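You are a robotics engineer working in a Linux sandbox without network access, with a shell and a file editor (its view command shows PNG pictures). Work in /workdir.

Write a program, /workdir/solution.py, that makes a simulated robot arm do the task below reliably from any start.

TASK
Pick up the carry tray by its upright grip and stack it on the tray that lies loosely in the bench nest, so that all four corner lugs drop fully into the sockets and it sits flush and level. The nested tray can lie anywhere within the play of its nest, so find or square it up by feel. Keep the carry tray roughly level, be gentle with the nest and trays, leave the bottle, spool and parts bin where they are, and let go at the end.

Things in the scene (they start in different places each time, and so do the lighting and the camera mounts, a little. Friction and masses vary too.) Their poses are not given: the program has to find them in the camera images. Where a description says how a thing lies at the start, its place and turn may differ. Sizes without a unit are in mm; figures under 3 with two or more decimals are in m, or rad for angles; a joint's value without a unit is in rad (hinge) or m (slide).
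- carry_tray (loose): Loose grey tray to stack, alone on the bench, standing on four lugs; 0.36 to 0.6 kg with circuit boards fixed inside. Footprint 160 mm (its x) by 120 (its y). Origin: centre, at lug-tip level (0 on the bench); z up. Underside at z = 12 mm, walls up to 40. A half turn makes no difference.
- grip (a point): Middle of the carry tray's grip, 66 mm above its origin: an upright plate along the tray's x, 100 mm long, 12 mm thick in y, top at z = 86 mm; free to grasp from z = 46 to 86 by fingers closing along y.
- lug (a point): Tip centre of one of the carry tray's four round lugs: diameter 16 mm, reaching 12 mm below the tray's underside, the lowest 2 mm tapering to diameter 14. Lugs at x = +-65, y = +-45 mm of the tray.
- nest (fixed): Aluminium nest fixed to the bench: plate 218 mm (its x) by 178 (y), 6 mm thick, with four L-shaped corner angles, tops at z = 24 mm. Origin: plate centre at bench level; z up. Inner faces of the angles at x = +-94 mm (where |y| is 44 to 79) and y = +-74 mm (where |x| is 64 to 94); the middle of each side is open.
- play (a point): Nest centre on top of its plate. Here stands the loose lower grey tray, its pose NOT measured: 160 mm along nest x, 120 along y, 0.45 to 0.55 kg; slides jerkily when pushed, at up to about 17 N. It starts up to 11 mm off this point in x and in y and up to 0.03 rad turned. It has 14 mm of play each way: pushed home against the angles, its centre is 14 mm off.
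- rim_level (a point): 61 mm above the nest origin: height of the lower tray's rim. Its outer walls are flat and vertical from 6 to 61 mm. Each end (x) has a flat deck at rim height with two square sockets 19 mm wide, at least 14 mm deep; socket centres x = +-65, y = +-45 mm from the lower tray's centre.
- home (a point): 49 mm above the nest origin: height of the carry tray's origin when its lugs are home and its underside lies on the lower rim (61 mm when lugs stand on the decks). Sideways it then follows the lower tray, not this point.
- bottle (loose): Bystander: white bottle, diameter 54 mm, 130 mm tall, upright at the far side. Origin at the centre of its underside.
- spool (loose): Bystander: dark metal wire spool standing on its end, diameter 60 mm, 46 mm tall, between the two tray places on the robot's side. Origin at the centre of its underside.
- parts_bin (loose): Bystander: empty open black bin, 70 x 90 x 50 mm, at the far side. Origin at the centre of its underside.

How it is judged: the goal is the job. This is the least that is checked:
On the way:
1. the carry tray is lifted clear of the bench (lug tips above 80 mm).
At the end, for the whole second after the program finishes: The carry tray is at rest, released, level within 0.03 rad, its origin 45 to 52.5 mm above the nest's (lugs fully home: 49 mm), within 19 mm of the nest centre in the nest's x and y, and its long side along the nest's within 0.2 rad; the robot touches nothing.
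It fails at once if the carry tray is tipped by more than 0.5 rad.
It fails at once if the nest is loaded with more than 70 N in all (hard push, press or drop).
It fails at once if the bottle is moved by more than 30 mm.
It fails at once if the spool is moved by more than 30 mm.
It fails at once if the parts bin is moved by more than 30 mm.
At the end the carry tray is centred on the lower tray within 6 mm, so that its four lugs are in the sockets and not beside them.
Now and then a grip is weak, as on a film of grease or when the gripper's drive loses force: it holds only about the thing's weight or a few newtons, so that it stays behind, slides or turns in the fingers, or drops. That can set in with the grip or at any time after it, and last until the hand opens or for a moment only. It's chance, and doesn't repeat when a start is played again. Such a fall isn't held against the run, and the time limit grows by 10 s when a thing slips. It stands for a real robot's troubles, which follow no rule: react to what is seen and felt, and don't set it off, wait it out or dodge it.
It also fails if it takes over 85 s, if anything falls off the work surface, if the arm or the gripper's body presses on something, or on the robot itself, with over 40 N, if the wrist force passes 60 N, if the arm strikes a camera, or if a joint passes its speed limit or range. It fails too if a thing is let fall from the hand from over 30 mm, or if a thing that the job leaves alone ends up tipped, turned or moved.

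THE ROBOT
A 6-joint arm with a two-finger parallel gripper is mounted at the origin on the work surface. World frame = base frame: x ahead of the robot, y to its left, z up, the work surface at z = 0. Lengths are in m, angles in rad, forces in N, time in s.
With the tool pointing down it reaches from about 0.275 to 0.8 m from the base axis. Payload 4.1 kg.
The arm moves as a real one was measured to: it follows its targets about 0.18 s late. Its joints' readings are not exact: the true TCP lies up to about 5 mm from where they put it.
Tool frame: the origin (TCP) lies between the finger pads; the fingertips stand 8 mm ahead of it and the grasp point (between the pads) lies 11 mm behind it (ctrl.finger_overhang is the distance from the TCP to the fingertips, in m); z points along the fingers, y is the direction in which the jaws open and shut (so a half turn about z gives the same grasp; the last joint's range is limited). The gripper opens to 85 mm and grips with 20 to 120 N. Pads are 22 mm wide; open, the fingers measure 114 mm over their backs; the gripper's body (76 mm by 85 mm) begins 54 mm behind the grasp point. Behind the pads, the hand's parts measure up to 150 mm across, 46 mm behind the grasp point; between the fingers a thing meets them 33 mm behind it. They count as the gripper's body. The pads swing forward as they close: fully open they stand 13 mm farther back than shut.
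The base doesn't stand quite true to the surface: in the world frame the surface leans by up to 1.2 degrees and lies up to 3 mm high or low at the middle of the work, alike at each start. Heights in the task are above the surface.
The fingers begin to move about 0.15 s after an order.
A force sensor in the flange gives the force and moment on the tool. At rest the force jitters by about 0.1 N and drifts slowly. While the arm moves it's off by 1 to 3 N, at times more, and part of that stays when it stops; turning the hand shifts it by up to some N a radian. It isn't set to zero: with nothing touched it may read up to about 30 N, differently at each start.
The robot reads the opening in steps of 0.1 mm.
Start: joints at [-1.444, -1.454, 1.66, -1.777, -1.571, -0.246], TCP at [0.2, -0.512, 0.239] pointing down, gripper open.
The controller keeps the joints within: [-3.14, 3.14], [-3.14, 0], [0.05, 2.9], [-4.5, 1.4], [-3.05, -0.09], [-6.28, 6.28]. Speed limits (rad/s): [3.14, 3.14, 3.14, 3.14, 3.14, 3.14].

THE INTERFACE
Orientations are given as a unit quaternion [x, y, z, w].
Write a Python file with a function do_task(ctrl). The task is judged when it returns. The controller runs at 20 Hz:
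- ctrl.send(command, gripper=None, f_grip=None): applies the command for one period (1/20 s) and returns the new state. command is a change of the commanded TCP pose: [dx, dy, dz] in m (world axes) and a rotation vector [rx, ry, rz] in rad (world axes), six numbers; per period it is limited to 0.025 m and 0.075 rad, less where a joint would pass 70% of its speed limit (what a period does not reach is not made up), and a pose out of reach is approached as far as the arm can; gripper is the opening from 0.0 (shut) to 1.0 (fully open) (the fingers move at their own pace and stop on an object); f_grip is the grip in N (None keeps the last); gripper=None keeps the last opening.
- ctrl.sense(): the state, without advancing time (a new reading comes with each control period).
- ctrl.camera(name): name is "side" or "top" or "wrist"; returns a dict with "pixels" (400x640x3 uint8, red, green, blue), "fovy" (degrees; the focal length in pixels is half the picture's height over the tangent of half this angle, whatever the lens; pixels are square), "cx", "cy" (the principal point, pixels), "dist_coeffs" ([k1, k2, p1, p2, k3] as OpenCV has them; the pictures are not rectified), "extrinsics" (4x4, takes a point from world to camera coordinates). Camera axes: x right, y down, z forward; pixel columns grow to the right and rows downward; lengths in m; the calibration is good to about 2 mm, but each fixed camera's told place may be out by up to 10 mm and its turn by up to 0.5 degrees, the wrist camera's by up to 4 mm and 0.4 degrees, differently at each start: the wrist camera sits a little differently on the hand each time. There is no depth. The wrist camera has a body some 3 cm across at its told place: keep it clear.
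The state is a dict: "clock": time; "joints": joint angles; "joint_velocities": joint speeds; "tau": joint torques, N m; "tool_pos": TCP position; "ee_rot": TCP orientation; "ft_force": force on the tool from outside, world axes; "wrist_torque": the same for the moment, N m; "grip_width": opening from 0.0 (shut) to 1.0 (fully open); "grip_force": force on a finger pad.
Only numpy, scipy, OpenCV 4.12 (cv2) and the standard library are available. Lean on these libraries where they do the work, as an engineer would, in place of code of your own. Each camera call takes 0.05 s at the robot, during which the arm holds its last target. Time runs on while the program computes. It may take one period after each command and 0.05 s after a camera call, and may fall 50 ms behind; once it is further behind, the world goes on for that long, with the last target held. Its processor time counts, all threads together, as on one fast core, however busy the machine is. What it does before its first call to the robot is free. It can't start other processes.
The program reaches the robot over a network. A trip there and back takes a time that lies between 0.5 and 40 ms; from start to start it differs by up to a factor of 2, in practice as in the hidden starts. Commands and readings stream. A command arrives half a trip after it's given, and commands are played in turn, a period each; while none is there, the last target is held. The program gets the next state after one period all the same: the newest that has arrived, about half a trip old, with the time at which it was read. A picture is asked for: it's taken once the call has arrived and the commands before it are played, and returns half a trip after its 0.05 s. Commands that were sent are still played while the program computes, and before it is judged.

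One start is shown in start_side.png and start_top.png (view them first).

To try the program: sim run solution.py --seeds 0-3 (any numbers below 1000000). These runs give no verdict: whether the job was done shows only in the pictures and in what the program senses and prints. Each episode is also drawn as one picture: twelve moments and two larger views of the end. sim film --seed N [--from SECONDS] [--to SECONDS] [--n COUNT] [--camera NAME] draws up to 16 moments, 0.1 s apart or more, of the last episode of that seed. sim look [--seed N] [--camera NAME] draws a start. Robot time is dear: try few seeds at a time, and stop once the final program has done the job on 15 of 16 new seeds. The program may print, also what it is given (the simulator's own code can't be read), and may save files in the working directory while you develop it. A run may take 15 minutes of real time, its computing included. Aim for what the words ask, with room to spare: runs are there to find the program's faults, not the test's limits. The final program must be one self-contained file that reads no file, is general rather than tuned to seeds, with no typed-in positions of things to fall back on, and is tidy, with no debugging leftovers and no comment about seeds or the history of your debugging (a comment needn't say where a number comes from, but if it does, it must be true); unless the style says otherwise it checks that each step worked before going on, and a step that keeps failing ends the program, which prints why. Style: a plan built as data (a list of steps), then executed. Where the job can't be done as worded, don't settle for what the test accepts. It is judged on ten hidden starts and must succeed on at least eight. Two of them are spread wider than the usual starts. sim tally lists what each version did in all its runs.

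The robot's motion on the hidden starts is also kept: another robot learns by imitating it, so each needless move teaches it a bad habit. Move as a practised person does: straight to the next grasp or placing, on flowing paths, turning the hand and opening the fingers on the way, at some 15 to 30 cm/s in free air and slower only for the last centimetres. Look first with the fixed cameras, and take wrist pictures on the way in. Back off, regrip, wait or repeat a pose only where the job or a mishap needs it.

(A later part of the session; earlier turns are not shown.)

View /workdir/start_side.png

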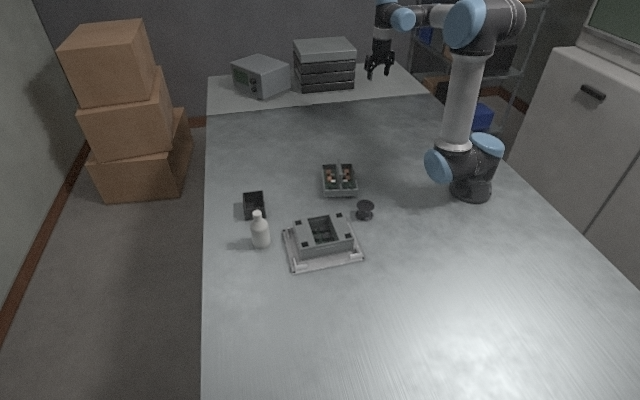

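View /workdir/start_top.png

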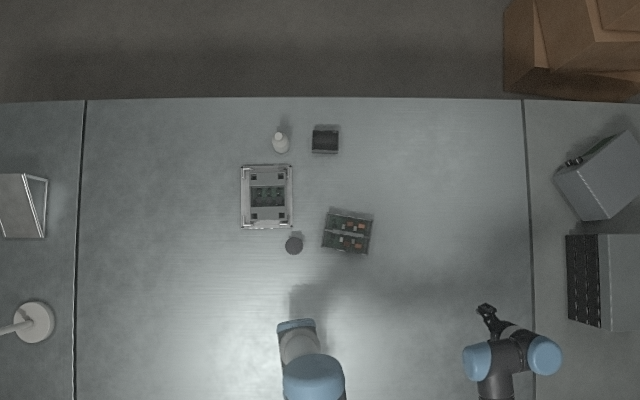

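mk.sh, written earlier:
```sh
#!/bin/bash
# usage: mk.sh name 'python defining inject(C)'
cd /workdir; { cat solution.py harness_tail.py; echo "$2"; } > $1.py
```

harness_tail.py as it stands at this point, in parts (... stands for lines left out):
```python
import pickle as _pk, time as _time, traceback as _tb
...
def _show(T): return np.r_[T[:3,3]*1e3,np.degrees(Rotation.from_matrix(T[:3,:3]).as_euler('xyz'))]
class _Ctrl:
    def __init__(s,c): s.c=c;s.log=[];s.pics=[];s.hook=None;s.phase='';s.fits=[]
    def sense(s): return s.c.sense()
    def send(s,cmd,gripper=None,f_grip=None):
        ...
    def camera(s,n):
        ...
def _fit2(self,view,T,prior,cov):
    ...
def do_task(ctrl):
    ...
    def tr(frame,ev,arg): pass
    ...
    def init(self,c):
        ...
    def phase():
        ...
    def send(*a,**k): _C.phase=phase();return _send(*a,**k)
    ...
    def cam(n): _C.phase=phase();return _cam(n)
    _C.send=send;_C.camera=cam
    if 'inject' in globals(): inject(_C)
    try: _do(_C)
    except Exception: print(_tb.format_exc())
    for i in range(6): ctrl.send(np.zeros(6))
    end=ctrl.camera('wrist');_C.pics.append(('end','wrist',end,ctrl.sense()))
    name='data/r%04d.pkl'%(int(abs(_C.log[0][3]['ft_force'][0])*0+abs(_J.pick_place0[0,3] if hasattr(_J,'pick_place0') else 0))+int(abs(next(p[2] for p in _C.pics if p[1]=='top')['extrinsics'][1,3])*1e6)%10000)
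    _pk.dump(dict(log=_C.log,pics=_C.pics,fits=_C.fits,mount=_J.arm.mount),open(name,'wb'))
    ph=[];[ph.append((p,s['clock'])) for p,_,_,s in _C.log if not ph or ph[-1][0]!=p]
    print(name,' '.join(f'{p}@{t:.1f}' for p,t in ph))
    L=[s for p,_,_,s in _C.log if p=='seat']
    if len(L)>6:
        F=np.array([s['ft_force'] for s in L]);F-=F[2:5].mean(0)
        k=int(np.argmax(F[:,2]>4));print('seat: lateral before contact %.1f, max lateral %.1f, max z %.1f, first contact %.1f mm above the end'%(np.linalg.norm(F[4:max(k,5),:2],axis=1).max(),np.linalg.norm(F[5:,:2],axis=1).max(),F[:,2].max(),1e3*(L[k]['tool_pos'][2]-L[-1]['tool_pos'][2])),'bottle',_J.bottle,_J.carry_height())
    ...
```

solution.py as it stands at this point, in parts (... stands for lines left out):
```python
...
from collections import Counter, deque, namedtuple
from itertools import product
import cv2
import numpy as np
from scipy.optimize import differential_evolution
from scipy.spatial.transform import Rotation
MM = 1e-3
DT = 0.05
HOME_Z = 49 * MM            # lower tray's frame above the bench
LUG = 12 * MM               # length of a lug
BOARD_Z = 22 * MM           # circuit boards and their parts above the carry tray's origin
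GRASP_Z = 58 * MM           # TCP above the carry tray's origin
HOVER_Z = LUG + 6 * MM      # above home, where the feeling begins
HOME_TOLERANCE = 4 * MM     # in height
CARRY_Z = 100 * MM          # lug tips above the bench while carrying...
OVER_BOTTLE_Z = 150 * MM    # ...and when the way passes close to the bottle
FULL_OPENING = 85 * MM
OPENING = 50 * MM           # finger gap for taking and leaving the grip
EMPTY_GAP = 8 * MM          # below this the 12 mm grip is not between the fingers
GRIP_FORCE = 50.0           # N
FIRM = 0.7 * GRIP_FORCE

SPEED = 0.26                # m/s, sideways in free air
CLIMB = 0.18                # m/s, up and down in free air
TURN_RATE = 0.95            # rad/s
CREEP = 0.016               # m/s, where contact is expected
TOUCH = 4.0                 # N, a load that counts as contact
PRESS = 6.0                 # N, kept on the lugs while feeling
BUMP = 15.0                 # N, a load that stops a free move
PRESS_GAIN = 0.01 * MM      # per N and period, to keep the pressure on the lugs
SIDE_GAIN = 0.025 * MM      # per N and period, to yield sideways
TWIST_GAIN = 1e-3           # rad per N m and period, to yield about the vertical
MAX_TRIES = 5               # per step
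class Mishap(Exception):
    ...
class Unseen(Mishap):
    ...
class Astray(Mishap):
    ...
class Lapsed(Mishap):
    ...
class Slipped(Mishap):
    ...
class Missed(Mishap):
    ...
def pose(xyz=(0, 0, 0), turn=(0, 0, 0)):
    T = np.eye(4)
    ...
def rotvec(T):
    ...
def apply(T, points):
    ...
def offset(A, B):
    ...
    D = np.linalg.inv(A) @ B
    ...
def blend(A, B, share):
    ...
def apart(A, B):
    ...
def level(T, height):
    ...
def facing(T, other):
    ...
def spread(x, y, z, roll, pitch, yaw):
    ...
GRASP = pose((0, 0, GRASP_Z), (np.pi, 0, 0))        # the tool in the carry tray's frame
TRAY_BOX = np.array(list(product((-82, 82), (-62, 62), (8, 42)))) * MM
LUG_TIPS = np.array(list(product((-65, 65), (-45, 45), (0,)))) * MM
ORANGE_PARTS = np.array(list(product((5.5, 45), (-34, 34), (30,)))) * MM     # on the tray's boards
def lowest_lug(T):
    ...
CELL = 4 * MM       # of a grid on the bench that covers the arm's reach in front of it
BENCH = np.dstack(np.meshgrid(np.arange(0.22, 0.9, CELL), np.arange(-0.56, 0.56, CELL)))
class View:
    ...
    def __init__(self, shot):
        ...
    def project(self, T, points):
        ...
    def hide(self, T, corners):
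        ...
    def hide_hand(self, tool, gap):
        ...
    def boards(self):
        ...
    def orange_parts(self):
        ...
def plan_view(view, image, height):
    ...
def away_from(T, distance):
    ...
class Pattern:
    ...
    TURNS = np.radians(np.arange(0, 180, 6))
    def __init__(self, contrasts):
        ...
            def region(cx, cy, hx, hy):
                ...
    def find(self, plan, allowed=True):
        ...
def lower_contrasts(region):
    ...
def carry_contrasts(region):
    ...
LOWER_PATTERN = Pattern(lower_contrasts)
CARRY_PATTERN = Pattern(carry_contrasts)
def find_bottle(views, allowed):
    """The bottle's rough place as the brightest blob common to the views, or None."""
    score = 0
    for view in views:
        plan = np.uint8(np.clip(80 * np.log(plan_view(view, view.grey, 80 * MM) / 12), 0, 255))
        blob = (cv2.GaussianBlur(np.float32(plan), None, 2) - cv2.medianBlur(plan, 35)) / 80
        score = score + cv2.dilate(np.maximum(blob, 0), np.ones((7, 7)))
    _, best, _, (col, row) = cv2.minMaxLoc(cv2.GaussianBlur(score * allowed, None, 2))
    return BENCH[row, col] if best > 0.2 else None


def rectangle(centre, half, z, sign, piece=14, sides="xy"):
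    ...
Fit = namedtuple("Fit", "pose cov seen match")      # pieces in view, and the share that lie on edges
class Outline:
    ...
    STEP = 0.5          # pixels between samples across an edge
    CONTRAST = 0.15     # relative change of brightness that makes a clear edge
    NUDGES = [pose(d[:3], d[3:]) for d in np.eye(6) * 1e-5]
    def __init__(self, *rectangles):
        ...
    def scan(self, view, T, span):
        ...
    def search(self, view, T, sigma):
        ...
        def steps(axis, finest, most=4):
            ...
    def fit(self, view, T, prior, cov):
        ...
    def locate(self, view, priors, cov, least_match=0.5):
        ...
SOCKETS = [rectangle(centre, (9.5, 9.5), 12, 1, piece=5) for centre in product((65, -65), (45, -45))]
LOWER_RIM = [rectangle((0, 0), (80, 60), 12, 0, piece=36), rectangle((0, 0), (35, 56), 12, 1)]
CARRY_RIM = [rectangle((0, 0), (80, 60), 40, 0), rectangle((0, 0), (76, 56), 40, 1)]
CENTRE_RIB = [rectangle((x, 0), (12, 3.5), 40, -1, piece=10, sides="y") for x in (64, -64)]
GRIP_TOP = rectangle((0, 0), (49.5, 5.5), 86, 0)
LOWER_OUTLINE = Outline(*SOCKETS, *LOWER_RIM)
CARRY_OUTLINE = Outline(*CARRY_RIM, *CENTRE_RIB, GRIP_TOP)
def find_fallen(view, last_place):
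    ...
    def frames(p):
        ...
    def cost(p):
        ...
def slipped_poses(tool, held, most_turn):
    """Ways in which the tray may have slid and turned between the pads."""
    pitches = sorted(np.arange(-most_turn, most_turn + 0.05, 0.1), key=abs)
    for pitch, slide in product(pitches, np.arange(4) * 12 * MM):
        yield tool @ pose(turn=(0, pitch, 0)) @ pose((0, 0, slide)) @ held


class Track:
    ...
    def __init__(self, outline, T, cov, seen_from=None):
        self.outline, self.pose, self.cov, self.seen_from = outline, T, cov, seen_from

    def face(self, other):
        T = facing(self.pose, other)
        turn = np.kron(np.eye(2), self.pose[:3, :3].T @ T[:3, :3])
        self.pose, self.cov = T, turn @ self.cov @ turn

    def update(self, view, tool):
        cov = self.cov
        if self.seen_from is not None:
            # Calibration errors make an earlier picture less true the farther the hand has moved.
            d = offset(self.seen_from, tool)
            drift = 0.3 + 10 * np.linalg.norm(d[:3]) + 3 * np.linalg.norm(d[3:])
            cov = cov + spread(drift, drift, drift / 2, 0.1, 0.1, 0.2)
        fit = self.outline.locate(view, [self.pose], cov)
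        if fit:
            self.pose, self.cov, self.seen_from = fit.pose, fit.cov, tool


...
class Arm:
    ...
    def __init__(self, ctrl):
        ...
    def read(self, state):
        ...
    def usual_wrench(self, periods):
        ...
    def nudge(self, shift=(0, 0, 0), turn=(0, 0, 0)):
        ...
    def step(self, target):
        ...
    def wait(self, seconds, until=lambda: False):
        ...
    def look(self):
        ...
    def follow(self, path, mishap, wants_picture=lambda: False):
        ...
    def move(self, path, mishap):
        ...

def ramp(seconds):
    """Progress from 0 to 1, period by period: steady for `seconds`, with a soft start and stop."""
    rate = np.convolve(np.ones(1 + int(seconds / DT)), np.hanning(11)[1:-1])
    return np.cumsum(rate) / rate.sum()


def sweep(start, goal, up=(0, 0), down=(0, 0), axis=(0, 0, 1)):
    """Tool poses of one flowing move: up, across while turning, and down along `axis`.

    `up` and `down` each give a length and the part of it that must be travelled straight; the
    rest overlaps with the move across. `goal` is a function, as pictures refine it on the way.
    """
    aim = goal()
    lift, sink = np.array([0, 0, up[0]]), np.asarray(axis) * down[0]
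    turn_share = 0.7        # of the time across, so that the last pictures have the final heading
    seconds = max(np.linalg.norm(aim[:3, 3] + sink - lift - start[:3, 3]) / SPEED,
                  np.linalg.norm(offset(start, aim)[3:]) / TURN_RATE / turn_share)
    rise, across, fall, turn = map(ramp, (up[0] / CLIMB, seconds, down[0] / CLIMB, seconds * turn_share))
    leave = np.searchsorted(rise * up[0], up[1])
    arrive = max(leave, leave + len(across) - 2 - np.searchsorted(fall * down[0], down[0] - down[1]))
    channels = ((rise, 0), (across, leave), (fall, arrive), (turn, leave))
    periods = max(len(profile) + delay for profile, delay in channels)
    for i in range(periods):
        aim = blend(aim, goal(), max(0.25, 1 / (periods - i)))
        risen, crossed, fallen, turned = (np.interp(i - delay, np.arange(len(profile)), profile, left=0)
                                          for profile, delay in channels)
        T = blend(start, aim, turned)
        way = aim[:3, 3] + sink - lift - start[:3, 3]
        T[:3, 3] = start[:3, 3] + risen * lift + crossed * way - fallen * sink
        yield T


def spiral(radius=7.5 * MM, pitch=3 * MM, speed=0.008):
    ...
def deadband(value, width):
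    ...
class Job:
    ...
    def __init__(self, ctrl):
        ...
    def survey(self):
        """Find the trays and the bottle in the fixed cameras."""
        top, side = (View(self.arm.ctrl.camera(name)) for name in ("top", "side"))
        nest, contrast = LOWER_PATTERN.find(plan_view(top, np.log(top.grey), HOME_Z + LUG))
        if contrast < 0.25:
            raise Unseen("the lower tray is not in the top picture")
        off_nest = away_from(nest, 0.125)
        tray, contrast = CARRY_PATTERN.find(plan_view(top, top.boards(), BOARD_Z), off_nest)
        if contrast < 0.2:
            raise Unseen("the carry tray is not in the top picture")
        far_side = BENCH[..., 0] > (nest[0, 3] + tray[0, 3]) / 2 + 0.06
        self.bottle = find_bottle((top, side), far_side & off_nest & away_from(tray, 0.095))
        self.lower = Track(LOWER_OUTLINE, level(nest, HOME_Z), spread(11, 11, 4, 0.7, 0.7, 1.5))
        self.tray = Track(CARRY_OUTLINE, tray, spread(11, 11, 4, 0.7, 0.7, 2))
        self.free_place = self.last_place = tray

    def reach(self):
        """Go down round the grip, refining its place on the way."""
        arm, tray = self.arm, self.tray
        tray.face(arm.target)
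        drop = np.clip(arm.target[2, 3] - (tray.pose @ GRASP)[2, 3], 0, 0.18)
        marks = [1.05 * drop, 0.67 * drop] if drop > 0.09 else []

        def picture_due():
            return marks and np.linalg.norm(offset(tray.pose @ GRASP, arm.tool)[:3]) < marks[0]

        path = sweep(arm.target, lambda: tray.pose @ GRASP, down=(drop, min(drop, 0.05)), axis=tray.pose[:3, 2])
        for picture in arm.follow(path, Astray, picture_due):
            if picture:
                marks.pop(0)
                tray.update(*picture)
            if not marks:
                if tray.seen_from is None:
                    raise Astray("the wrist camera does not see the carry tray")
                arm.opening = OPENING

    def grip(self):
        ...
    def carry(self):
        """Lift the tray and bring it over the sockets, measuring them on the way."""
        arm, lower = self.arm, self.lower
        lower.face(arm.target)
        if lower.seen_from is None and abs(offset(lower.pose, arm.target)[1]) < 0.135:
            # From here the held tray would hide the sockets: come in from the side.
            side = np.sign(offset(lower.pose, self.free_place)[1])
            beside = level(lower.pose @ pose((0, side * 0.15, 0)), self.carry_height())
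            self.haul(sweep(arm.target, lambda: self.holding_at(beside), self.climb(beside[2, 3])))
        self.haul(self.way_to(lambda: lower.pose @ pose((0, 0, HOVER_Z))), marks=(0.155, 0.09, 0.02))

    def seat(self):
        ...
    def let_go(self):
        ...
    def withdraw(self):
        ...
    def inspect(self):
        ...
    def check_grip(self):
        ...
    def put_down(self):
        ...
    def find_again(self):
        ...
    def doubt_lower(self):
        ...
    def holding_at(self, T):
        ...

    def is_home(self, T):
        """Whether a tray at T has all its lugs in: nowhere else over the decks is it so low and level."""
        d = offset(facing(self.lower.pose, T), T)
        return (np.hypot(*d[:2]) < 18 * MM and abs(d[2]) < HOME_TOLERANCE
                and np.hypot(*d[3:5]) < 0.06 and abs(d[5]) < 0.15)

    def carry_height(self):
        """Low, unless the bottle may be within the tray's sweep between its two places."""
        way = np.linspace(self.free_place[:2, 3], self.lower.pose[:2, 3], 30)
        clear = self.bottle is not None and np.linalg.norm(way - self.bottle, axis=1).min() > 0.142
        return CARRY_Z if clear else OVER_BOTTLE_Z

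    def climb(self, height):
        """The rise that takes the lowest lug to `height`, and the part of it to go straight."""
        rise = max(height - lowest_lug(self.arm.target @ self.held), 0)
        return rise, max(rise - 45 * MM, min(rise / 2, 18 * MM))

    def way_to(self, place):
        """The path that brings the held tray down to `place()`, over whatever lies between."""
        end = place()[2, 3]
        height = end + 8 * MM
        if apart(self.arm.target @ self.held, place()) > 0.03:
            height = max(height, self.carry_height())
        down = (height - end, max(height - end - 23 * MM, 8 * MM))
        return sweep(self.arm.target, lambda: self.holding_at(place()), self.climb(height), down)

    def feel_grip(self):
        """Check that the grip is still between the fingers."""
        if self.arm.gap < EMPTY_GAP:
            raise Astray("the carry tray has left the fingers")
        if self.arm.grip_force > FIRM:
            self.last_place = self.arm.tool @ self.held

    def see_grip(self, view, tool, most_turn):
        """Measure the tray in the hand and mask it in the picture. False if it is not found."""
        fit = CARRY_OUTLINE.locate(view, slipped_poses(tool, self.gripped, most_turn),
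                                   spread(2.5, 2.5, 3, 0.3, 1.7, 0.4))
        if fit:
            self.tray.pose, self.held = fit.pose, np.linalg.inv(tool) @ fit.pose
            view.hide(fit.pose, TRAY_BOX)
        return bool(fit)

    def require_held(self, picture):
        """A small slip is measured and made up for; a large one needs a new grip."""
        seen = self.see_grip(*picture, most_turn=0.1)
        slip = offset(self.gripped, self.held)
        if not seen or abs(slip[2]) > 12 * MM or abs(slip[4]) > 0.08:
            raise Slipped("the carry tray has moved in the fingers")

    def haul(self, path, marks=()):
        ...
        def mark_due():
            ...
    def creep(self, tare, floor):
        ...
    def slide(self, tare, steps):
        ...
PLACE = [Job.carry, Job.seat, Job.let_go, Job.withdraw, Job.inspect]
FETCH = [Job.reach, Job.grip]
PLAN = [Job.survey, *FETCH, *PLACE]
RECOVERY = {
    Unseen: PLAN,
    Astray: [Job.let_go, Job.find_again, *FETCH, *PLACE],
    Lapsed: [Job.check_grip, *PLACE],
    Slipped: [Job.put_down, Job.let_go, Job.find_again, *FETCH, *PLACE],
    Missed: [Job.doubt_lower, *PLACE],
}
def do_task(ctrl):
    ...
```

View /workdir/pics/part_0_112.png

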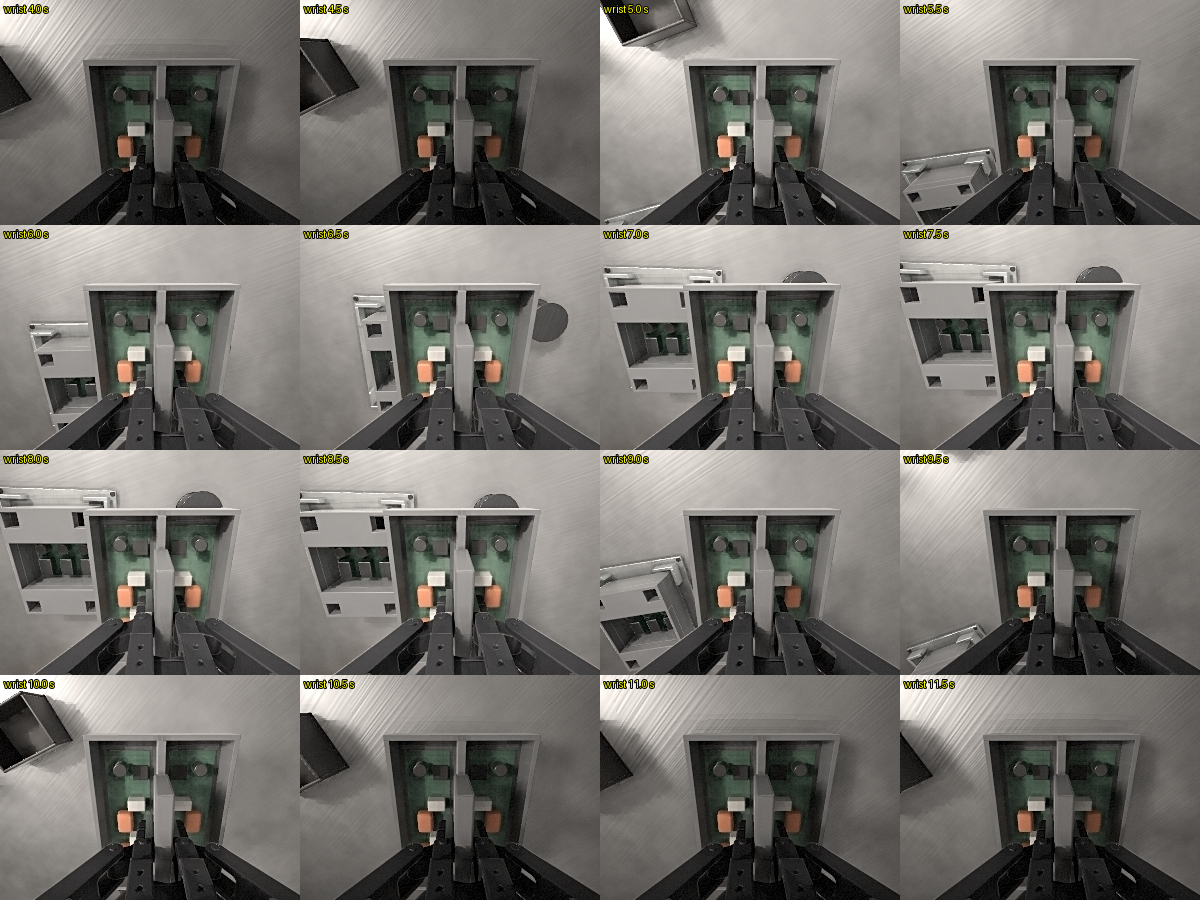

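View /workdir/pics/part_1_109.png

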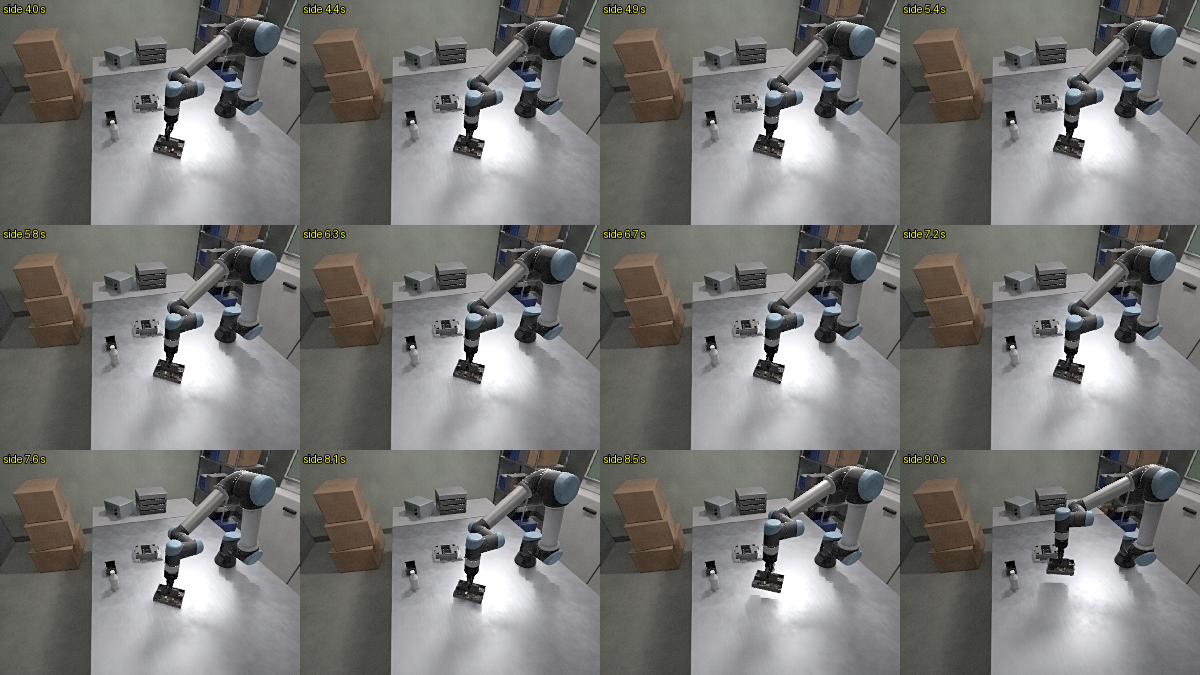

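```bash
cd /workdir; cp solution.py v22.py; ./mk.sh dev "
MAX_TRIES=2"; sim run dev.py --seeds 112 | tee o.txt; cp $(grep -o 'data/r[0-9]*.pkl' o.txt) data/s112.pk; cat > t13.py <<'E'
import pickle,glob
from solution import *
d=pickle.load(open('data/s112.pk','rb'));L=[]
I=sorted({f[0] for f in d['fits'] if d['pics'][f[0]][0]=='carry'})
for i in I[:4]:
    F=[f for f in d['fits'] if f[0]==i and not f[1]];print(i,[round(float(f[4][3]),2) for f in F]);T=F[0][4][0]
    p,n,r,s=d['pics'][i];v=View(r);tool=v.camera@d['mount'];v.hide_hand(tool,.011)
    sl,seen,J=CARRY_OUTLINE.scan(v,T,1);b=sl.max(1)
    im=cv2.resize(np.uint8(np.clip((v.rgb[...,::-1]-10)*1.5,0,255)),None,fx=2,fy=2,interpolation=cv2.INTER_CUBIC)
    for q,k,bb in zip(v.project(T,CARRY_OUTLINE.mid),seen,b):
        if k: cv2.circle(im,np.int32(q*2+1),2,(0,255,0) if bb>.15 else (0,255,255) if bb>.06 else (0,0,255),-1)
    L.append(im[150:800,0:1000])
L=(L*2)[:4];cv2.imwrite('m.png',np.vstack([np.hstack(L[:2]),np.hstack(L[2:])]))
E
python3 t13.py
```

View /workdir/m.png

```text
seed 112: ran (9.32 s, 0.53 s of it while the program computed)
  peaks (forces smoothed over 0.04 s; joint_speed as a share of its limit): {'wrist_N': 8.0, 'joint_speed': 0.18}
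  printed:
    carry: the wrist camera does not see the sockets
    carry: the carry tray has moved in the fingers
    Giving up: carry failed 2 times.
    data/r5030.pkl reach@0.5 grip@3.3 carry@3.8
    2.48 reach tray  [ 594.12 -181.23   -7.72    0.7     0.87  -45.8 ] 100 0.54 d=97
    2.75 reach tray  [ 591.64 -182.73   -6.6     0.77    0.69  -45.98] 92 0.42 d=32
    4.27 carry held  [-1.24  2.86  2.15  0.19 -0.39  0.6 ] 51 0.51 d=4
    6.19 carry held  [-0.43 -1.42  2.91  0.31 -1.27  0.28] 50 0.51 d=2
    6.19 carry lower [432.05 278.92  42.26  -0.17  -0.38 -17.69] 26 0.44 d=138
    7.57 carry held  [-0.41 -1.44  2.84  0.27 -1.31  0.21] 50 0.50 d=2
seed 112 drawn, picture: /workdir/pics/film_56_112.png
1 run
5 [0.51, 0.35, 0.37, 0.37, 0.51, 0.26, 0.27, 0.26, 0.5, 0.37, 0.29, 0.32]
6 [0.51, 0.36, 0.34, 0.36, 0.27, 0.3, 0.25, 0.25, 0.48, 0.27, 0.3, 0.3]
7 [0.5, 0.34, 0.32, 0.37, 0.28, 0.28, 0.32, 0.28, 0.46, 0.33, 0.32, 0.35]
```

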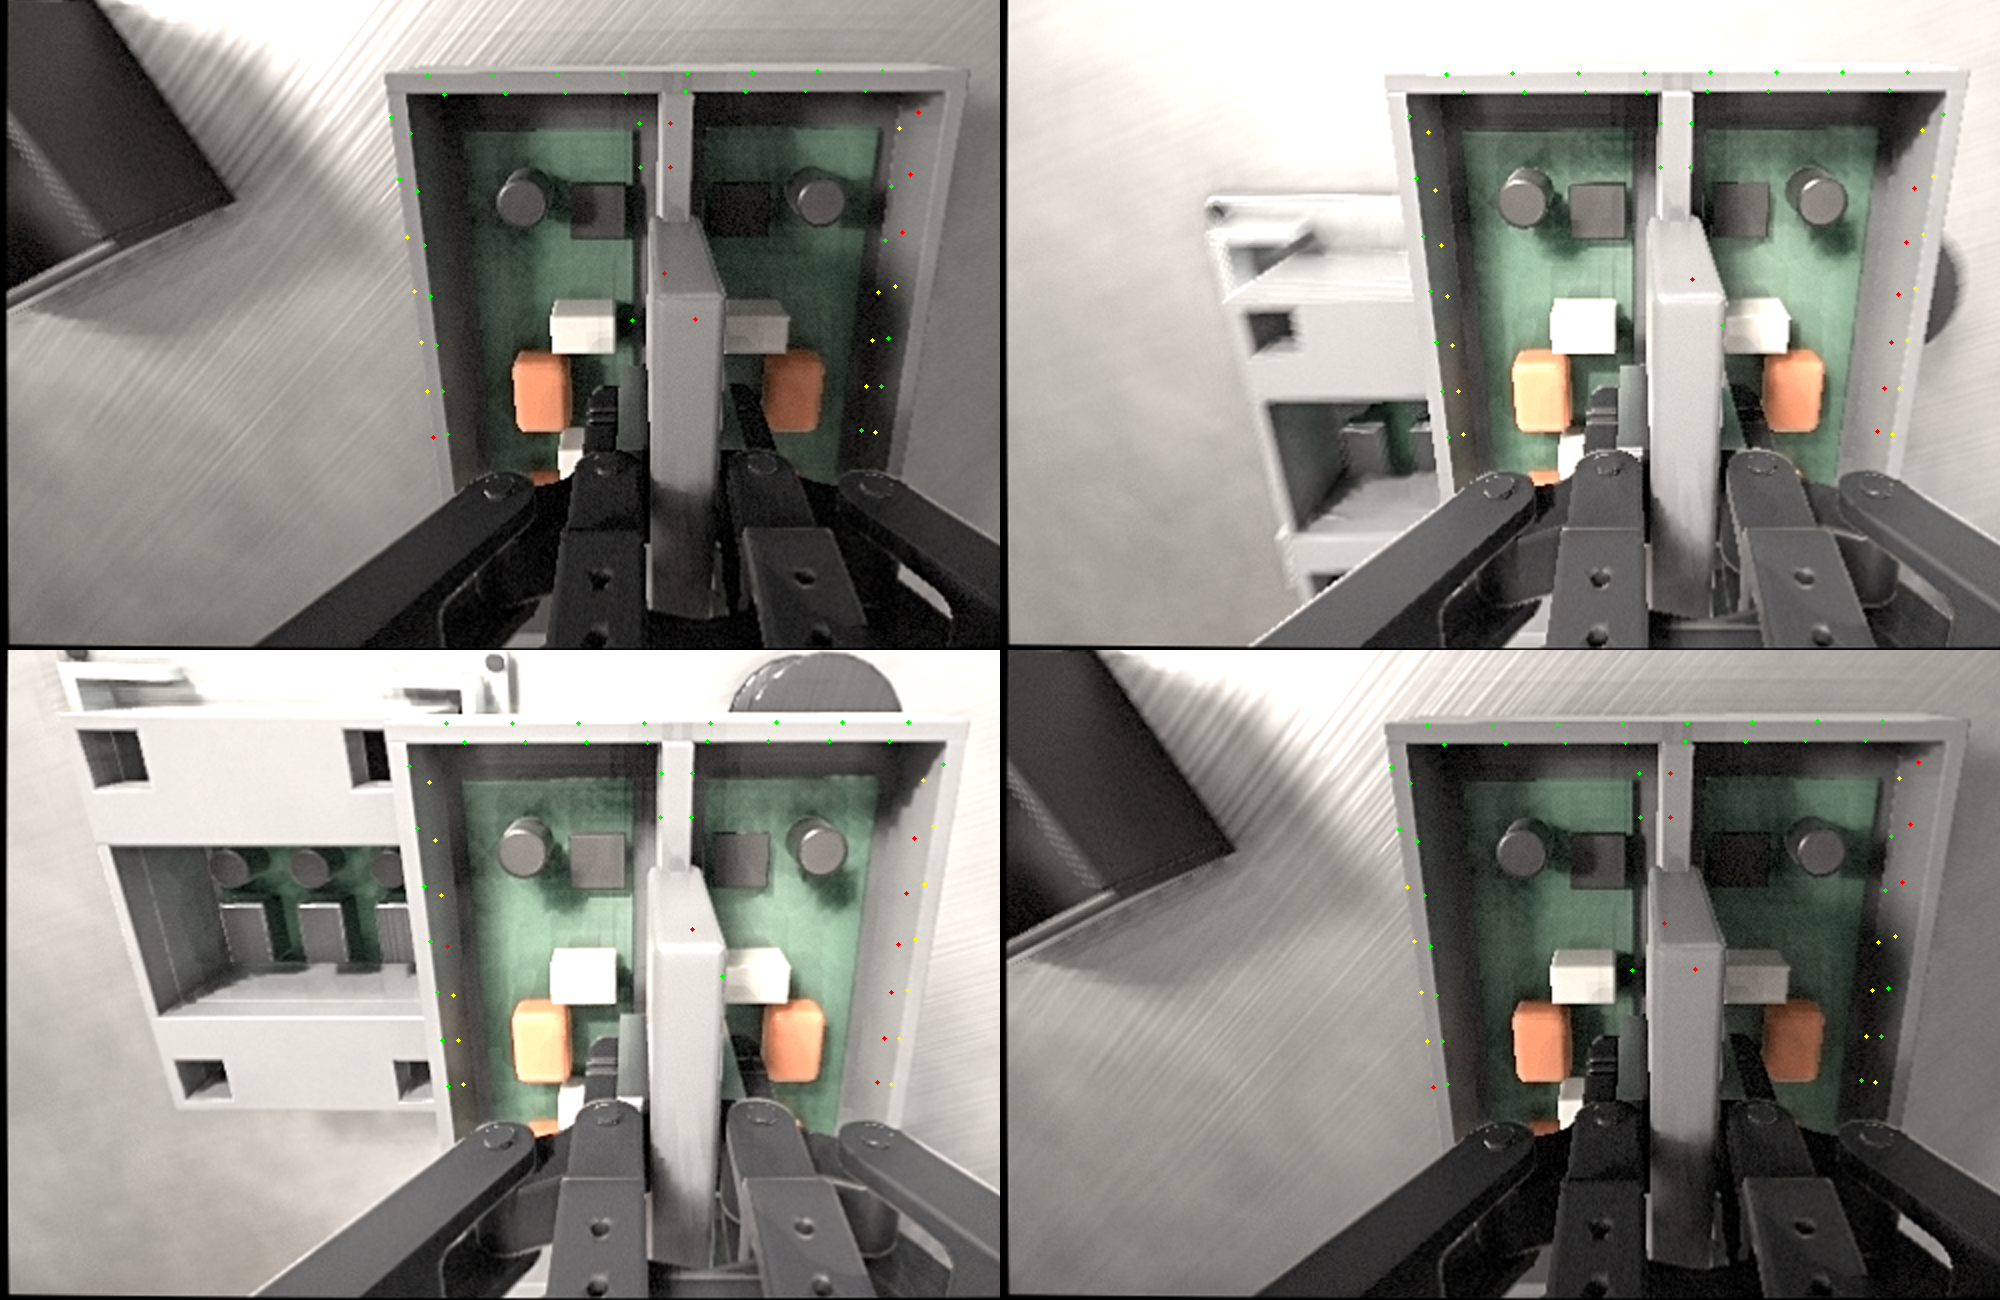

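```bash
cd /workdir; cat > t14.py <<'E'
import pickle,glob
from solution import *
np.set_printoptions(precision=1,suppress=True,linewidth=200)
d=pickle.load(open('data/s112.pk','rb'));L=[]
prior0=d['fits'][0][2]
for i,low,prior,cov,res in d['fits'][:2]:
    p,n,r,s=d['pics'][i];v=View(r);tool=v.camera@d['mount'];v.hide_hand(tool,s['grip_width']*.085)
    T=res[0];print('logged',T[:3,3]*1e3,res[2:],'prior',prior[:3,3]*1e3,np.degrees(np.arctan2(prior[1,0],prior[0,0])))
    for dz in (-8,-4,0,4,8):
        f=CARRY_OUTLINE.locate(v,[prior0@pose((0,0,dz*MM))],spread(11,11,2,.7,.7,2),0.1);print('   ',dz,f.pose[:3,3]*1e3,f.seen,round(f.match,2))
    im=cv2.resize(np.uint8(np.clip((v.rgb[...,::-1]-10)*1.5,0,255)),None,fx=3.5,fy=3.5,interpolation=cv2.INTER_CUBIC)
    Q=v.project(T,CARRY_OUTLINE.mid)
    for q in Q: cv2.circle(im,np.int32(q*3.5+1.7),2,(0,0,255),-1)
    for q in v.project(f.pose,CARRY_OUTLINE.mid): cv2.circle(im,np.int32(q*3.5+1.7),2,(0,255,0),-1)
    c=np.clip(np.int32(Q.mean(0)*3.5),(450,420),(1790,980));L.append(im[c[1]-420:c[1]+420,c[0]-450:c[0]+450])
cv2.imwrite('m.png',np.hstack(L[:2]))
E
python3 t14.py
```

View /workdir/m.png

```text
logged [ 594.1 -181.2   -7.7] (np.int64(100), np.float64(0.5402117114420588)) prior [ 592. -180.    0.] -46.40194720029834
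    -8 [ 594.1 -181.1   -7.9] 100 0.54
    -4 [ 594.1 -181.3   -7.6] 100 0.54
    0 [ 594.1 -181.5   -7.3] 100 0.53
    4 [ 591.4 -183.4   -1.4] 100 0.44
    8 [ 593.4 -183.1    2.2] 100 0.41
logged [ 591.6 -182.7   -6.6] (np.int64(92), np.float64(0.4176928654767546)) prior [ 594.1 -181.2   -7.7] -45.79708074428215
    -8 [ 592.  -182.8   -6.1] 92 0.46
    -4 [ 592.  -182.9   -5.8] 92 0.44
    0 [ 592.2 -184.2   -3.8] 92 0.45
    4 [ 591.  -183.4   -1.1] 92 0.37
    8 [ 591.  -183.4   -0.9] 92 0.38
```

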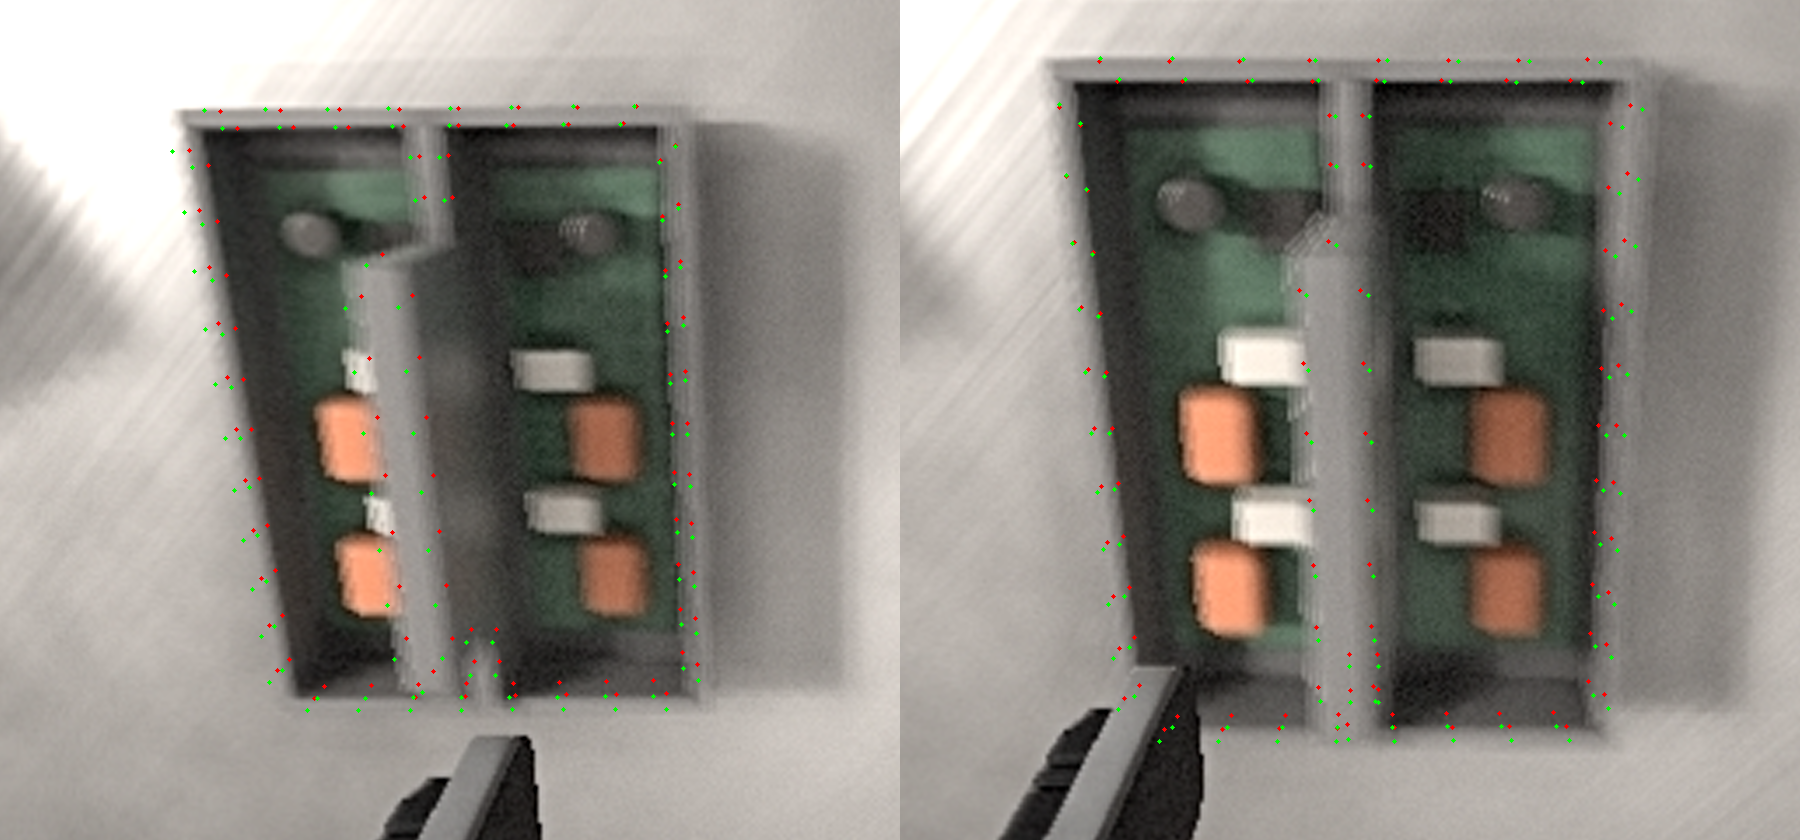

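```bash
cd /workdir; cat > t15.py <<'E'
import pickle,glob
from solution import *
np.set_printoptions(precision=1,suppress=True,linewidth=200)
U=np.array([1e3,1e3,1e3,57.3,57.3,57.3])
d=pickle.load(open('data/s112.pk','rb'))
for i in (5,6,7):
    p,n,r,s=d['pics'][i];v=View(r);tool=v.camera@d['mount'];v.hide_hand(tool,.011)
    F=[CARRY_OUTLINE.locate(v,[tool@np.linalg.inv(GRASP)@pose((0,0,dz*MM))],spread(2.5,2.5,3,.3,1.7,.4),.1) for dz in (0,6,12,18)]
    print([(offset(tool@np.linalg.inv(GRASP),f.pose)*U,round(f.match,2)) for f in F][1:])
print([l[3]['tool_pos']*1e3 for l in d['log'] if l[0]=='grip'][-1])
for i in (3,4):
    s=d['pics'][i][3];k=[j for j,l in enumerate(d['log']) if l[3]['clock']<=s['clock']][-1]
    a,b=d['log'][k-1][3],d['log'][k][3];print('v',(b['tool_pos']-a['tool_pos'])/.05*1e3, s['joint_velocities'])
# approach estimates against the in-hand result, all logs
for f in sorted(glob.glob('data/r*.pkl')):
    d=pickle.load(open(f,'rb'));R=[x for x in d['fits'][:2] if d['pics'][x[0]][0]=='reach']
    print(f,[ (x[4][0][:3,3]*1e3,round(float(x[4][-1]),2)) for x in R])
E
python3 t15.py
```

```text
[(array([ 0.2, -0.8, 12.6,  0. , -1.3,  0.3]), np.float64(0.71)), (array([-0.1, -0.8, 12.9,  0. , -0.9,  0.3]), np.float64(0.69)), (array([-0.1, -0.8, 13. ,  0. , -0.8,  0.3]), np.float64(0.69))]
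[(array([ 0.4, -0.9, 12.8, -0. , -1.5,  0.3]), np.float64(0.72)), (array([ 0.3, -0.9, 12.8,  0. , -1.4,  0.3]), np.float64(0.73)), (array([ 0.3, -0.9, 12.8,  0. , -1.4,  0.3]), np.float64(0.72))]
[(array([ 0.6, -0.8, 12.7,  0.1, -1.8,  0.3]), np.float64(0.73)), (array([ 0.3, -0.9, 12.8,  0. , -1.5,  0.3]), np.float64(0.73)), (array([ 0.3, -0.9, 12.9,  0.1, -1.4,  0.3]), np.float64(0.73))]
[ 594.3 -182.5   50.6]
v [ 195.9  166.  -162.8] [ 0.5  0.4 -0.  -0.4  0.   0.5]
v [ 171.7  136.1 -178.3] [ 0.3  0.4 -0.  -0.4  0.   0.2]
data/r0370.pkl [(array([ 623.1, -105.2,    0.2]), 0.64), (array([ 622.6, -105.4,    0.1]), 0.66)]
data/r2131.pkl [(array([588.5, 156.6,  -3.1]), 0.77), (array([587.8, 156.4,  -3. ]), 0.78)]
data/r3171.pkl [(array([517.4,  91.3,   1.6]), 0.52), (array([516.2,  91.1,   1.6]), 0.58)]
data/r3475.pkl [(array([ 546.8, -223.7,    0.8]), 0.67), (array([ 546.1, -223.4,    0.3]), 0.65)]
data/r4033.pkl [(array([579.1, 220.7,  -1.4]), 0.69), (array([578.3, 220.3,  -1.4]), 0.69)]
data/r4567.pkl [(array([ 578.1, -210.8,    7.6]), 0.62), (array([ 577.4, -211.1,    7.9]), 0.67)]
data/r5030.pkl [(array([ 594.1, -181.2,   -7.7]), 0.54), (array([ 591.6, -182.7,   -6.6]), 0.42)]
data/r5359.pkl [(array([ 582. , -257.3,    6.4]), 0.79), (array([ 580.8, -257.6,    6.6]), 0.81)]
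data/r6138.pkl [(array([587.4, 146.9,  -1.3]), 0.66), (array([586.5, 145.8,  -0.3]), 0.7)]
data/r7684.pkl [(array([587.2, 178.9,  -0.8]), 0.64), (array([586.7, 178.8,  -0.6]), 0.62)]
data/r8078.pkl [(array([ 502.3, -281.7,    3.5]), 0.67), (array([ 501.6, -281.9,    3.9]), 0.67)]
data/r8695.pkl [(array([520.3, -89.3,   1.2]), 0.81), (array([519.1, -89.6,   1.4]), 0.77)]
data/r9519.pkl [(array([ 526. , -250.6,    5.2]), 0.59), (array([ 525.1, -250.6,    5.3]), 0.61)]
```

```bash
cd /workdir; python3 - <<'E'
s=open('solution.py').read()
def rep(a,b):
    global s
    assert s.count(a)==1,(a,s.count(a));s=s.replace(a,b)
def cut(a,b,new):
    global s
    i=s.index(a);j=s.index(b,i);s=s[:i]+new+s[j:]
rep('''    def update(self, view, tool):''','''    def glimpse(self, view):
        """Use a picture that may be blurred by motion: it is good for place and heading only."""
        fit = self.outline.locate(view, [self.pose], self.cov)
        if fit:
            x, y, *_, yaw = offset(self.pose, fit.pose)
            self.pose = self.pose @ pose((x, y, 0), (0, 0, yaw))

    def update(self, view, tool):''')
rep("Track(CARRY_OUTLINE, tray, spread(11, 11, 4, 0.7, 0.7, 2))","Track(CARRY_OUTLINE, tray, spread(11, 11, 4.5, 0.7, 0.7, 2))")
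cut("        marks = [1.05 * drop","    def grip(",'''        # Sideways distances at which to look: once to steer, and once when slow enough for a sharp picture.
        marks = [0.11, 0.012] if tray.seen_from is None else [0.012] if drop > 0.09 else []

        def picture_due():
            x, y, z = offset(tray.pose @ GRASP, arm.tool)[:3]
            return marks and (np.hypot(x, y) < marks[0] or -z < 0.085)

        path = sweep(arm.target, lambda: tray.pose @ GRASP, down=(drop, min(drop, 0.075)), axis=tray.pose[:3, 2])
        for picture in arm.follow(path, Astray, picture_due):
            if picture:
                marks.pop(0)
                if marks:
                    tray.glimpse(picture[0])
                else:
                    tray.update(*picture)
            if not marks:
                if tray.seen_from is None:
                    raise Astray("the wrist camera does not see the carry tray")
                arm.opening = OPENING

''')
rep("np.arange(4) * 12 * MM","np.array([0, 12, 24, 36, -12]) * MM")
rep("spread(2.5, 2.5, 3, 0.3, 1.7, 0.4))","spread(2.5, 2.5, 3, 0.3, 1.7, 0.4), least_match=0.56)")
rep("abs(slip[2]) > 12 * MM","slip[2] < -12 * MM")
# sweep with an early part
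rep("axis=(0, 0, 1)):","axis=(0, 0, 1), early=(0, 0, 0)):")
rep("rest overlaps with the move across. `goal` is a function, as pictures refine it on the way.","rest overlaps with the move across. `early` is a part of the way across that is finished\n    together with the turn. `goal` is a function, as pictures refine it on the way.")
cut("    lift, sink = np.array","    rise, across",'''    lift, sink, early = np.array([0, 0, up[0]]), np.asarray(axis) * down[0], np.asarray(early)
    turn_share = 0.7        # of the time across, so that the last pictures have the final heading

    def way():
        return aim[:3, 3] + sink - lift - early - start[:3, 3]

    seconds = max(np.linalg.norm(way() + early / turn_share) / SPEED,
                  np.linalg.norm(offset(start, aim)[3:]) / TURN_RATE / turn_share)
''')
rep('''        way = aim[:3, 3] + sink - lift - start[:3, 3]
        T[:3, 3] = start[:3, 3] + risen * lift + crossed * way - fallen * sink''','''        T[:3, 3] = start[:3, 3] + risen * lift + crossed * way() + turned * early - fallen * sink''')
cut("        if lower.seen_from is None and abs(offset","    def seat(",'''        ahead, aside = offset(lower.pose, arm.target)[:2]
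        early = np.zeros(3)
        if lower.seen_from is None and abs(aside) < 0.135:
            # From here the held tray would hide the sockets: come in from the side.
            beside = lower.pose @ pose((0, 0.15 * np.sign(offset(lower.pose, self.free_place)[1]), 0))
            height = self.carry_height([arm.target, beside])
            self.haul(sweep(arm.target, lambda: self.holding_at(level(beside, height)), self.climb(height)))
        elif lower.seen_from is None:
            # Sockets that lie well behind the hand are hidden by the fingers: draw level with them first.
            early = -lower.pose[:3, 0] * max(ahead - 0.25 * abs(aside), 0)
        self.haul(self.way_to(lambda: lower.pose @ pose((0, 0, HOVER_Z)), early), marks=(0.155, 0.09, 0.02))

''')
cut("    def carry_height(self):","    def climb(",'''    def carry_height(self, path):
        """Low, unless the bottle may be within the tray's sweep somewhere on the path."""
        clear = self.bottle is not None and all(apart(T, self.bottle) > BOTTLE_BERTH for T in path)
        return CARRY_Z if clear else OVER_BOTTLE_Z

''')
cut("    def way_to(self","    def feel_grip",'''    def way_to(self, place, early=(0, 0, 0)):
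        """The path that brings the held tray down to `place()`, over whatever lies between."""
        end = place()[2, 3]

        def route(height):
            drop = max(height - end, 8 * MM)
            return sweep(self.arm.target, lambda: self.holding_at(place()), self.climb(end + drop),
                         (drop, max(drop - 23 * MM, 8 * MM)), early=early)

        if apart(self.arm.target @ self.held, place()) < 0.03:
            return route(end)
        return route(self.carry_height(route(CARRY_Z)))

''')
rep("return BENCH[row, col] if best > 0.2 else None","return pose((*BENCH[row, col], 0)) if best > 0.2 else None")
rep("FULL_OPENING = 85","BOTTLE_BERTH = 142 * MM     # close: the tray's half diagonal, the bottle's radius and a margin\nFULL_OPENING = 85")
open('solution.py','w').write(s)
s=open('harness_tail.py').read()
s=s.replace(",'bottle',_J.bottle,_J.carry_height())",",'top z %.0f'%max(1e3*l[3]['tool_pos'][2] for l in _C.log if l[0]=='carry'))")
open('harness_tail.py','w').write(s)
E
./mk.sh dev ""; sim run dev.py --seeds 112 ; sim run dev.py --seeds 11;  sim run dev.py --seeds 106; sim run dev.py --seeds 9
```

```text
seed 112: ran (13.41 s, 0.24 s of it while the program computed)
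  peaks (forces smoothed over 0.04 s; joint_speed as a share of its limit): {'wrist_N': 6.39, 'joint_speed': 0.18}
  printed:
    carry: the wrist camera does not see the sockets
    The carry tray is stacked.
    data/r5030.pkl reach@0.5 grip@3.5 carry@3.9 seat@8.7 let_go@10.3 withdraw@10.6
    seat: lateral before contact 0.8, max lateral 1.3, max z 10.4, first contact 0.3 mm above the end top z 158
    2.55 reach tray  [ 593.47 -181.6    -7.99    0.73    0.79  -45.93] 100 0.52 d=84
    3.02 reach tray  [ 589.14 -186.17    1.79   -0.83   -0.47  -46.14] 100 0.54 d=3
    4.43 carry held  [ 0.13 -0.7   3.28 -0.16  0.37  0.25] 51 0.74 d=2
    6.25 carry held  [ 0.48 -0.58  3.15  0.11 -0.18  0.19] 51 0.74 d=1
    6.25 carry lower [433.12 278.26  43.06   0.05  -0.18 -17.82] 47 0.40 d=132
    7.37 carry held  [ 0.61 -0.61  3.25  0.12 -0.39  0.22] 51 0.69 d=1
    7.37 carry lower [435.57 273.84  47.22  -0.64  -0.42 -17.92] 65 0.67 d=142
    8.23 carry held  [ 0.53 -0.7   3.16 -0.2  -0.24  0.17] 51 0.72 d=1
    8.23 carry lower [434.88 273.7   47.41  -0.65  -0.4  -17.89] 37 0.63 d=64
    8.55 carry held  [ 0.28 -0.77  3.49 -0.21  0.14  0.21] 51 0.75 d=1
    8.55 carry lower [434.88 273.7   47.41  -0.65  -0.4  -17.89] 0 0.00 d=8
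    10.27 seat held  [-0.18 -1.13  3.35 -0.41  0.31  0.29] 51 0.75 d=2
    11.73 inspect tray  [434.27 273.98  47.11  -0.9   -0.56 -17.9 ] 81 0.64 d=2
seed 112 drawn, picture: /workdir/pics/film_57_112.png
1 run
seed 11: ran (11.49 s, 0.25 s of it while the program computed)
  peaks (forces smoothed over 0.04 s; joint_speed as a share of its limit): {'wrist_N': 5.74, 'joint_speed': 0.28}
  printed:
    The carry tray is stacked.
    data/r3475.pkl reach@0.5 grip@3.6 carry@4.0 seat@6.8 let_go@8.4 withdraw@8.7
    seat: lateral before contact 1.7, max lateral 3.2, max z 10.5, first contact 0.2 mm above the end top z 157
    2.55 reach tray  [ 546.93 -223.77    0.9    -0.79   -0.91    9.34] 78 0.72 d=105
    3.12 reach tray  [ 543.05 -224.24    1.12    0.05   -0.63    9.57] 97 0.68 d=4
    4.53 carry held  [-0.73 -0.46  2.6  -0.4   0.57  0.09] 51 0.90 d=0
    6.05 carry held  [-0.71 -0.53  2.45 -0.42  0.43  0.13] 51 0.79 d=0
    6.05 carry lower [644.   189.99  46.71  -1.07  -0.24 -18.68] 63 0.70 d=142
    6.37 carry held  [-0.74 -0.48  2.42 -0.37  0.52  0.09] 51 0.75 d=1
    6.37 carry lower [642.94 190.17  46.48  -1.09  -0.2  -18.56] 35 0.63 d=63
    6.63 carry held  [-0.64 -0.42  2.45 -0.18  0.47  0.12] 51 0.79 d=1
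    6.63 carry lower [642.94 190.17  46.48  -1.09  -0.2  -18.56] 0 0.00 d=11
    8.35 seat held  [-0.68 -0.22  2.37 -0.31  0.48  0.07] 51 0.80 d=1
    9.82 inspect tray  [642.14 190.39  46.65  -1.84  -0.17 -18.61] 81 0.70 d=3
seed 11 drawn, picture: /workdir/pics/film_58_11.png
1 run
seed 106: ran (13.11 s, 0.41 s of it while the program computed)
  peaks (forces smoothed over 0.04 s; joint_speed as a share of its limit): {'wrist_N': 4.58, 'joint_speed': 0.3}
  printed:
    The carry tray is stacked.
    data/r7396.pkl reach@0.5 grip@5.0 carry@5.4 seat@8.4 let_go@10.0 withdraw@10.3
    seat: lateral before contact 0.8, max lateral 2.3, max z 8.6, first contact 0.2 mm above the end top z 159
    4.04 reach tray  [ 591.39  291.15   -1.76   -0.11   -0.28 -112.06] 100 0.74 d=89
    4.50 reach tray  [ 590.48  290.19   -1.06    0.58   -0.51 -111.99] 100 0.65 d=5
    5.92 carry held  [-0.14  0.84  0.26 -0.06  0.15 -0.03] 51 0.79 d=1
    7.47 carry held  [ 0.2   0.99  0.26  0.34  0.1  -0.07] 51 0.73 d=1
    7.47 carry lower [ 562.18 -105.03   52.85    0.39    0.2   179.75] 63 0.73 d=134
    7.79 carry held  [ 0.15  0.99  0.31  0.33  0.21 -0.08] 51 0.69 d=1
    7.79 carry lower [ 562.88 -104.74   53.09    0.46    0.15  179.76] 41 0.75 d=77
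    8.20 carry held  [-0.1   0.94  0.25  0.3   0.41 -0.12] 51 0.68 d=1
    8.20 carry lower [ 562.88 -104.74   53.09    0.46    0.15  179.76] 0 0.00 d=10
    9.98 seat held  [-0.44  1.15  0.25  0.42  0.59 -0.14] 51 0.69 d=1
    11.44 inspect tray  [ 563.3  -105.01   52.97    1.27    0.34  179.7 ] 81 0.74 d=2
seed 106 drawn, picture: /workdir/pics/film_59_106.png
1 run
seed 9: ran (12.76 s, 0.38 s of it while the program computed)
  peaks (forces smoothed over 0.04 s; joint_speed as a share of its limit): {'wrist_N': 6.51, 'joint_speed': 0.2}
  printed:
    The carry tray is stacked.
    data/r4033.pkl reach@0.5 grip@4.7 carry@5.1 seat@8.1 let_go@9.7 withdraw@10.0
    seat: lateral before contact 0.8, max lateral 2.3, max z 8.2, first contact 0.4 mm above the end top z 158
    3.76 reach tray  [578.94 220.78  -1.44  -0.69  -0.11  11.56] 100 0.76 d=81
    4.17 reach tray  [577.68 219.77  -1.31  -0.58   0.11  11.61] 96 0.72 d=6
    5.64 carry held  [-0.67 -0.25  1.11 -0.    0.28  0.04] 51 0.74 d=1
    7.36 carry held  [-0.36 -0.4   0.92 -0.45  0.12  0.01] 51 0.74 d=0
    7.36 carry lower [ 667.36 -245.18   55.35   -0.25   -0.68    9.25] 55 0.68 d=135
    7.62 carry held  [-0.42 -0.42  0.93 -0.47  0.16  0.02] 51 0.73 d=0
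    7.62 carry lower [ 667.97 -245.42   55.52   -0.16   -0.66    9.28] 37 0.62 d=71
    7.93 carry held  [-0.83 -0.47  1.09 -0.49  0.46  0.06] 51 0.70 d=0
    7.93 carry lower [ 667.97 -245.42   55.52   -0.16   -0.66    9.28] 0 0.00 d=11
    9.50 seat held  [-1.08 -0.5   1.17  0.04  0.83  0.1 ] 51 0.66 d=0
    11.08 inspect tray  [ 668.01 -245.47   55.39   -1.26   -0.39    9.33] 81 0.76 d=2
seed 9 drawn, picture: /workdir/pics/film_60_9.png
1 run
```

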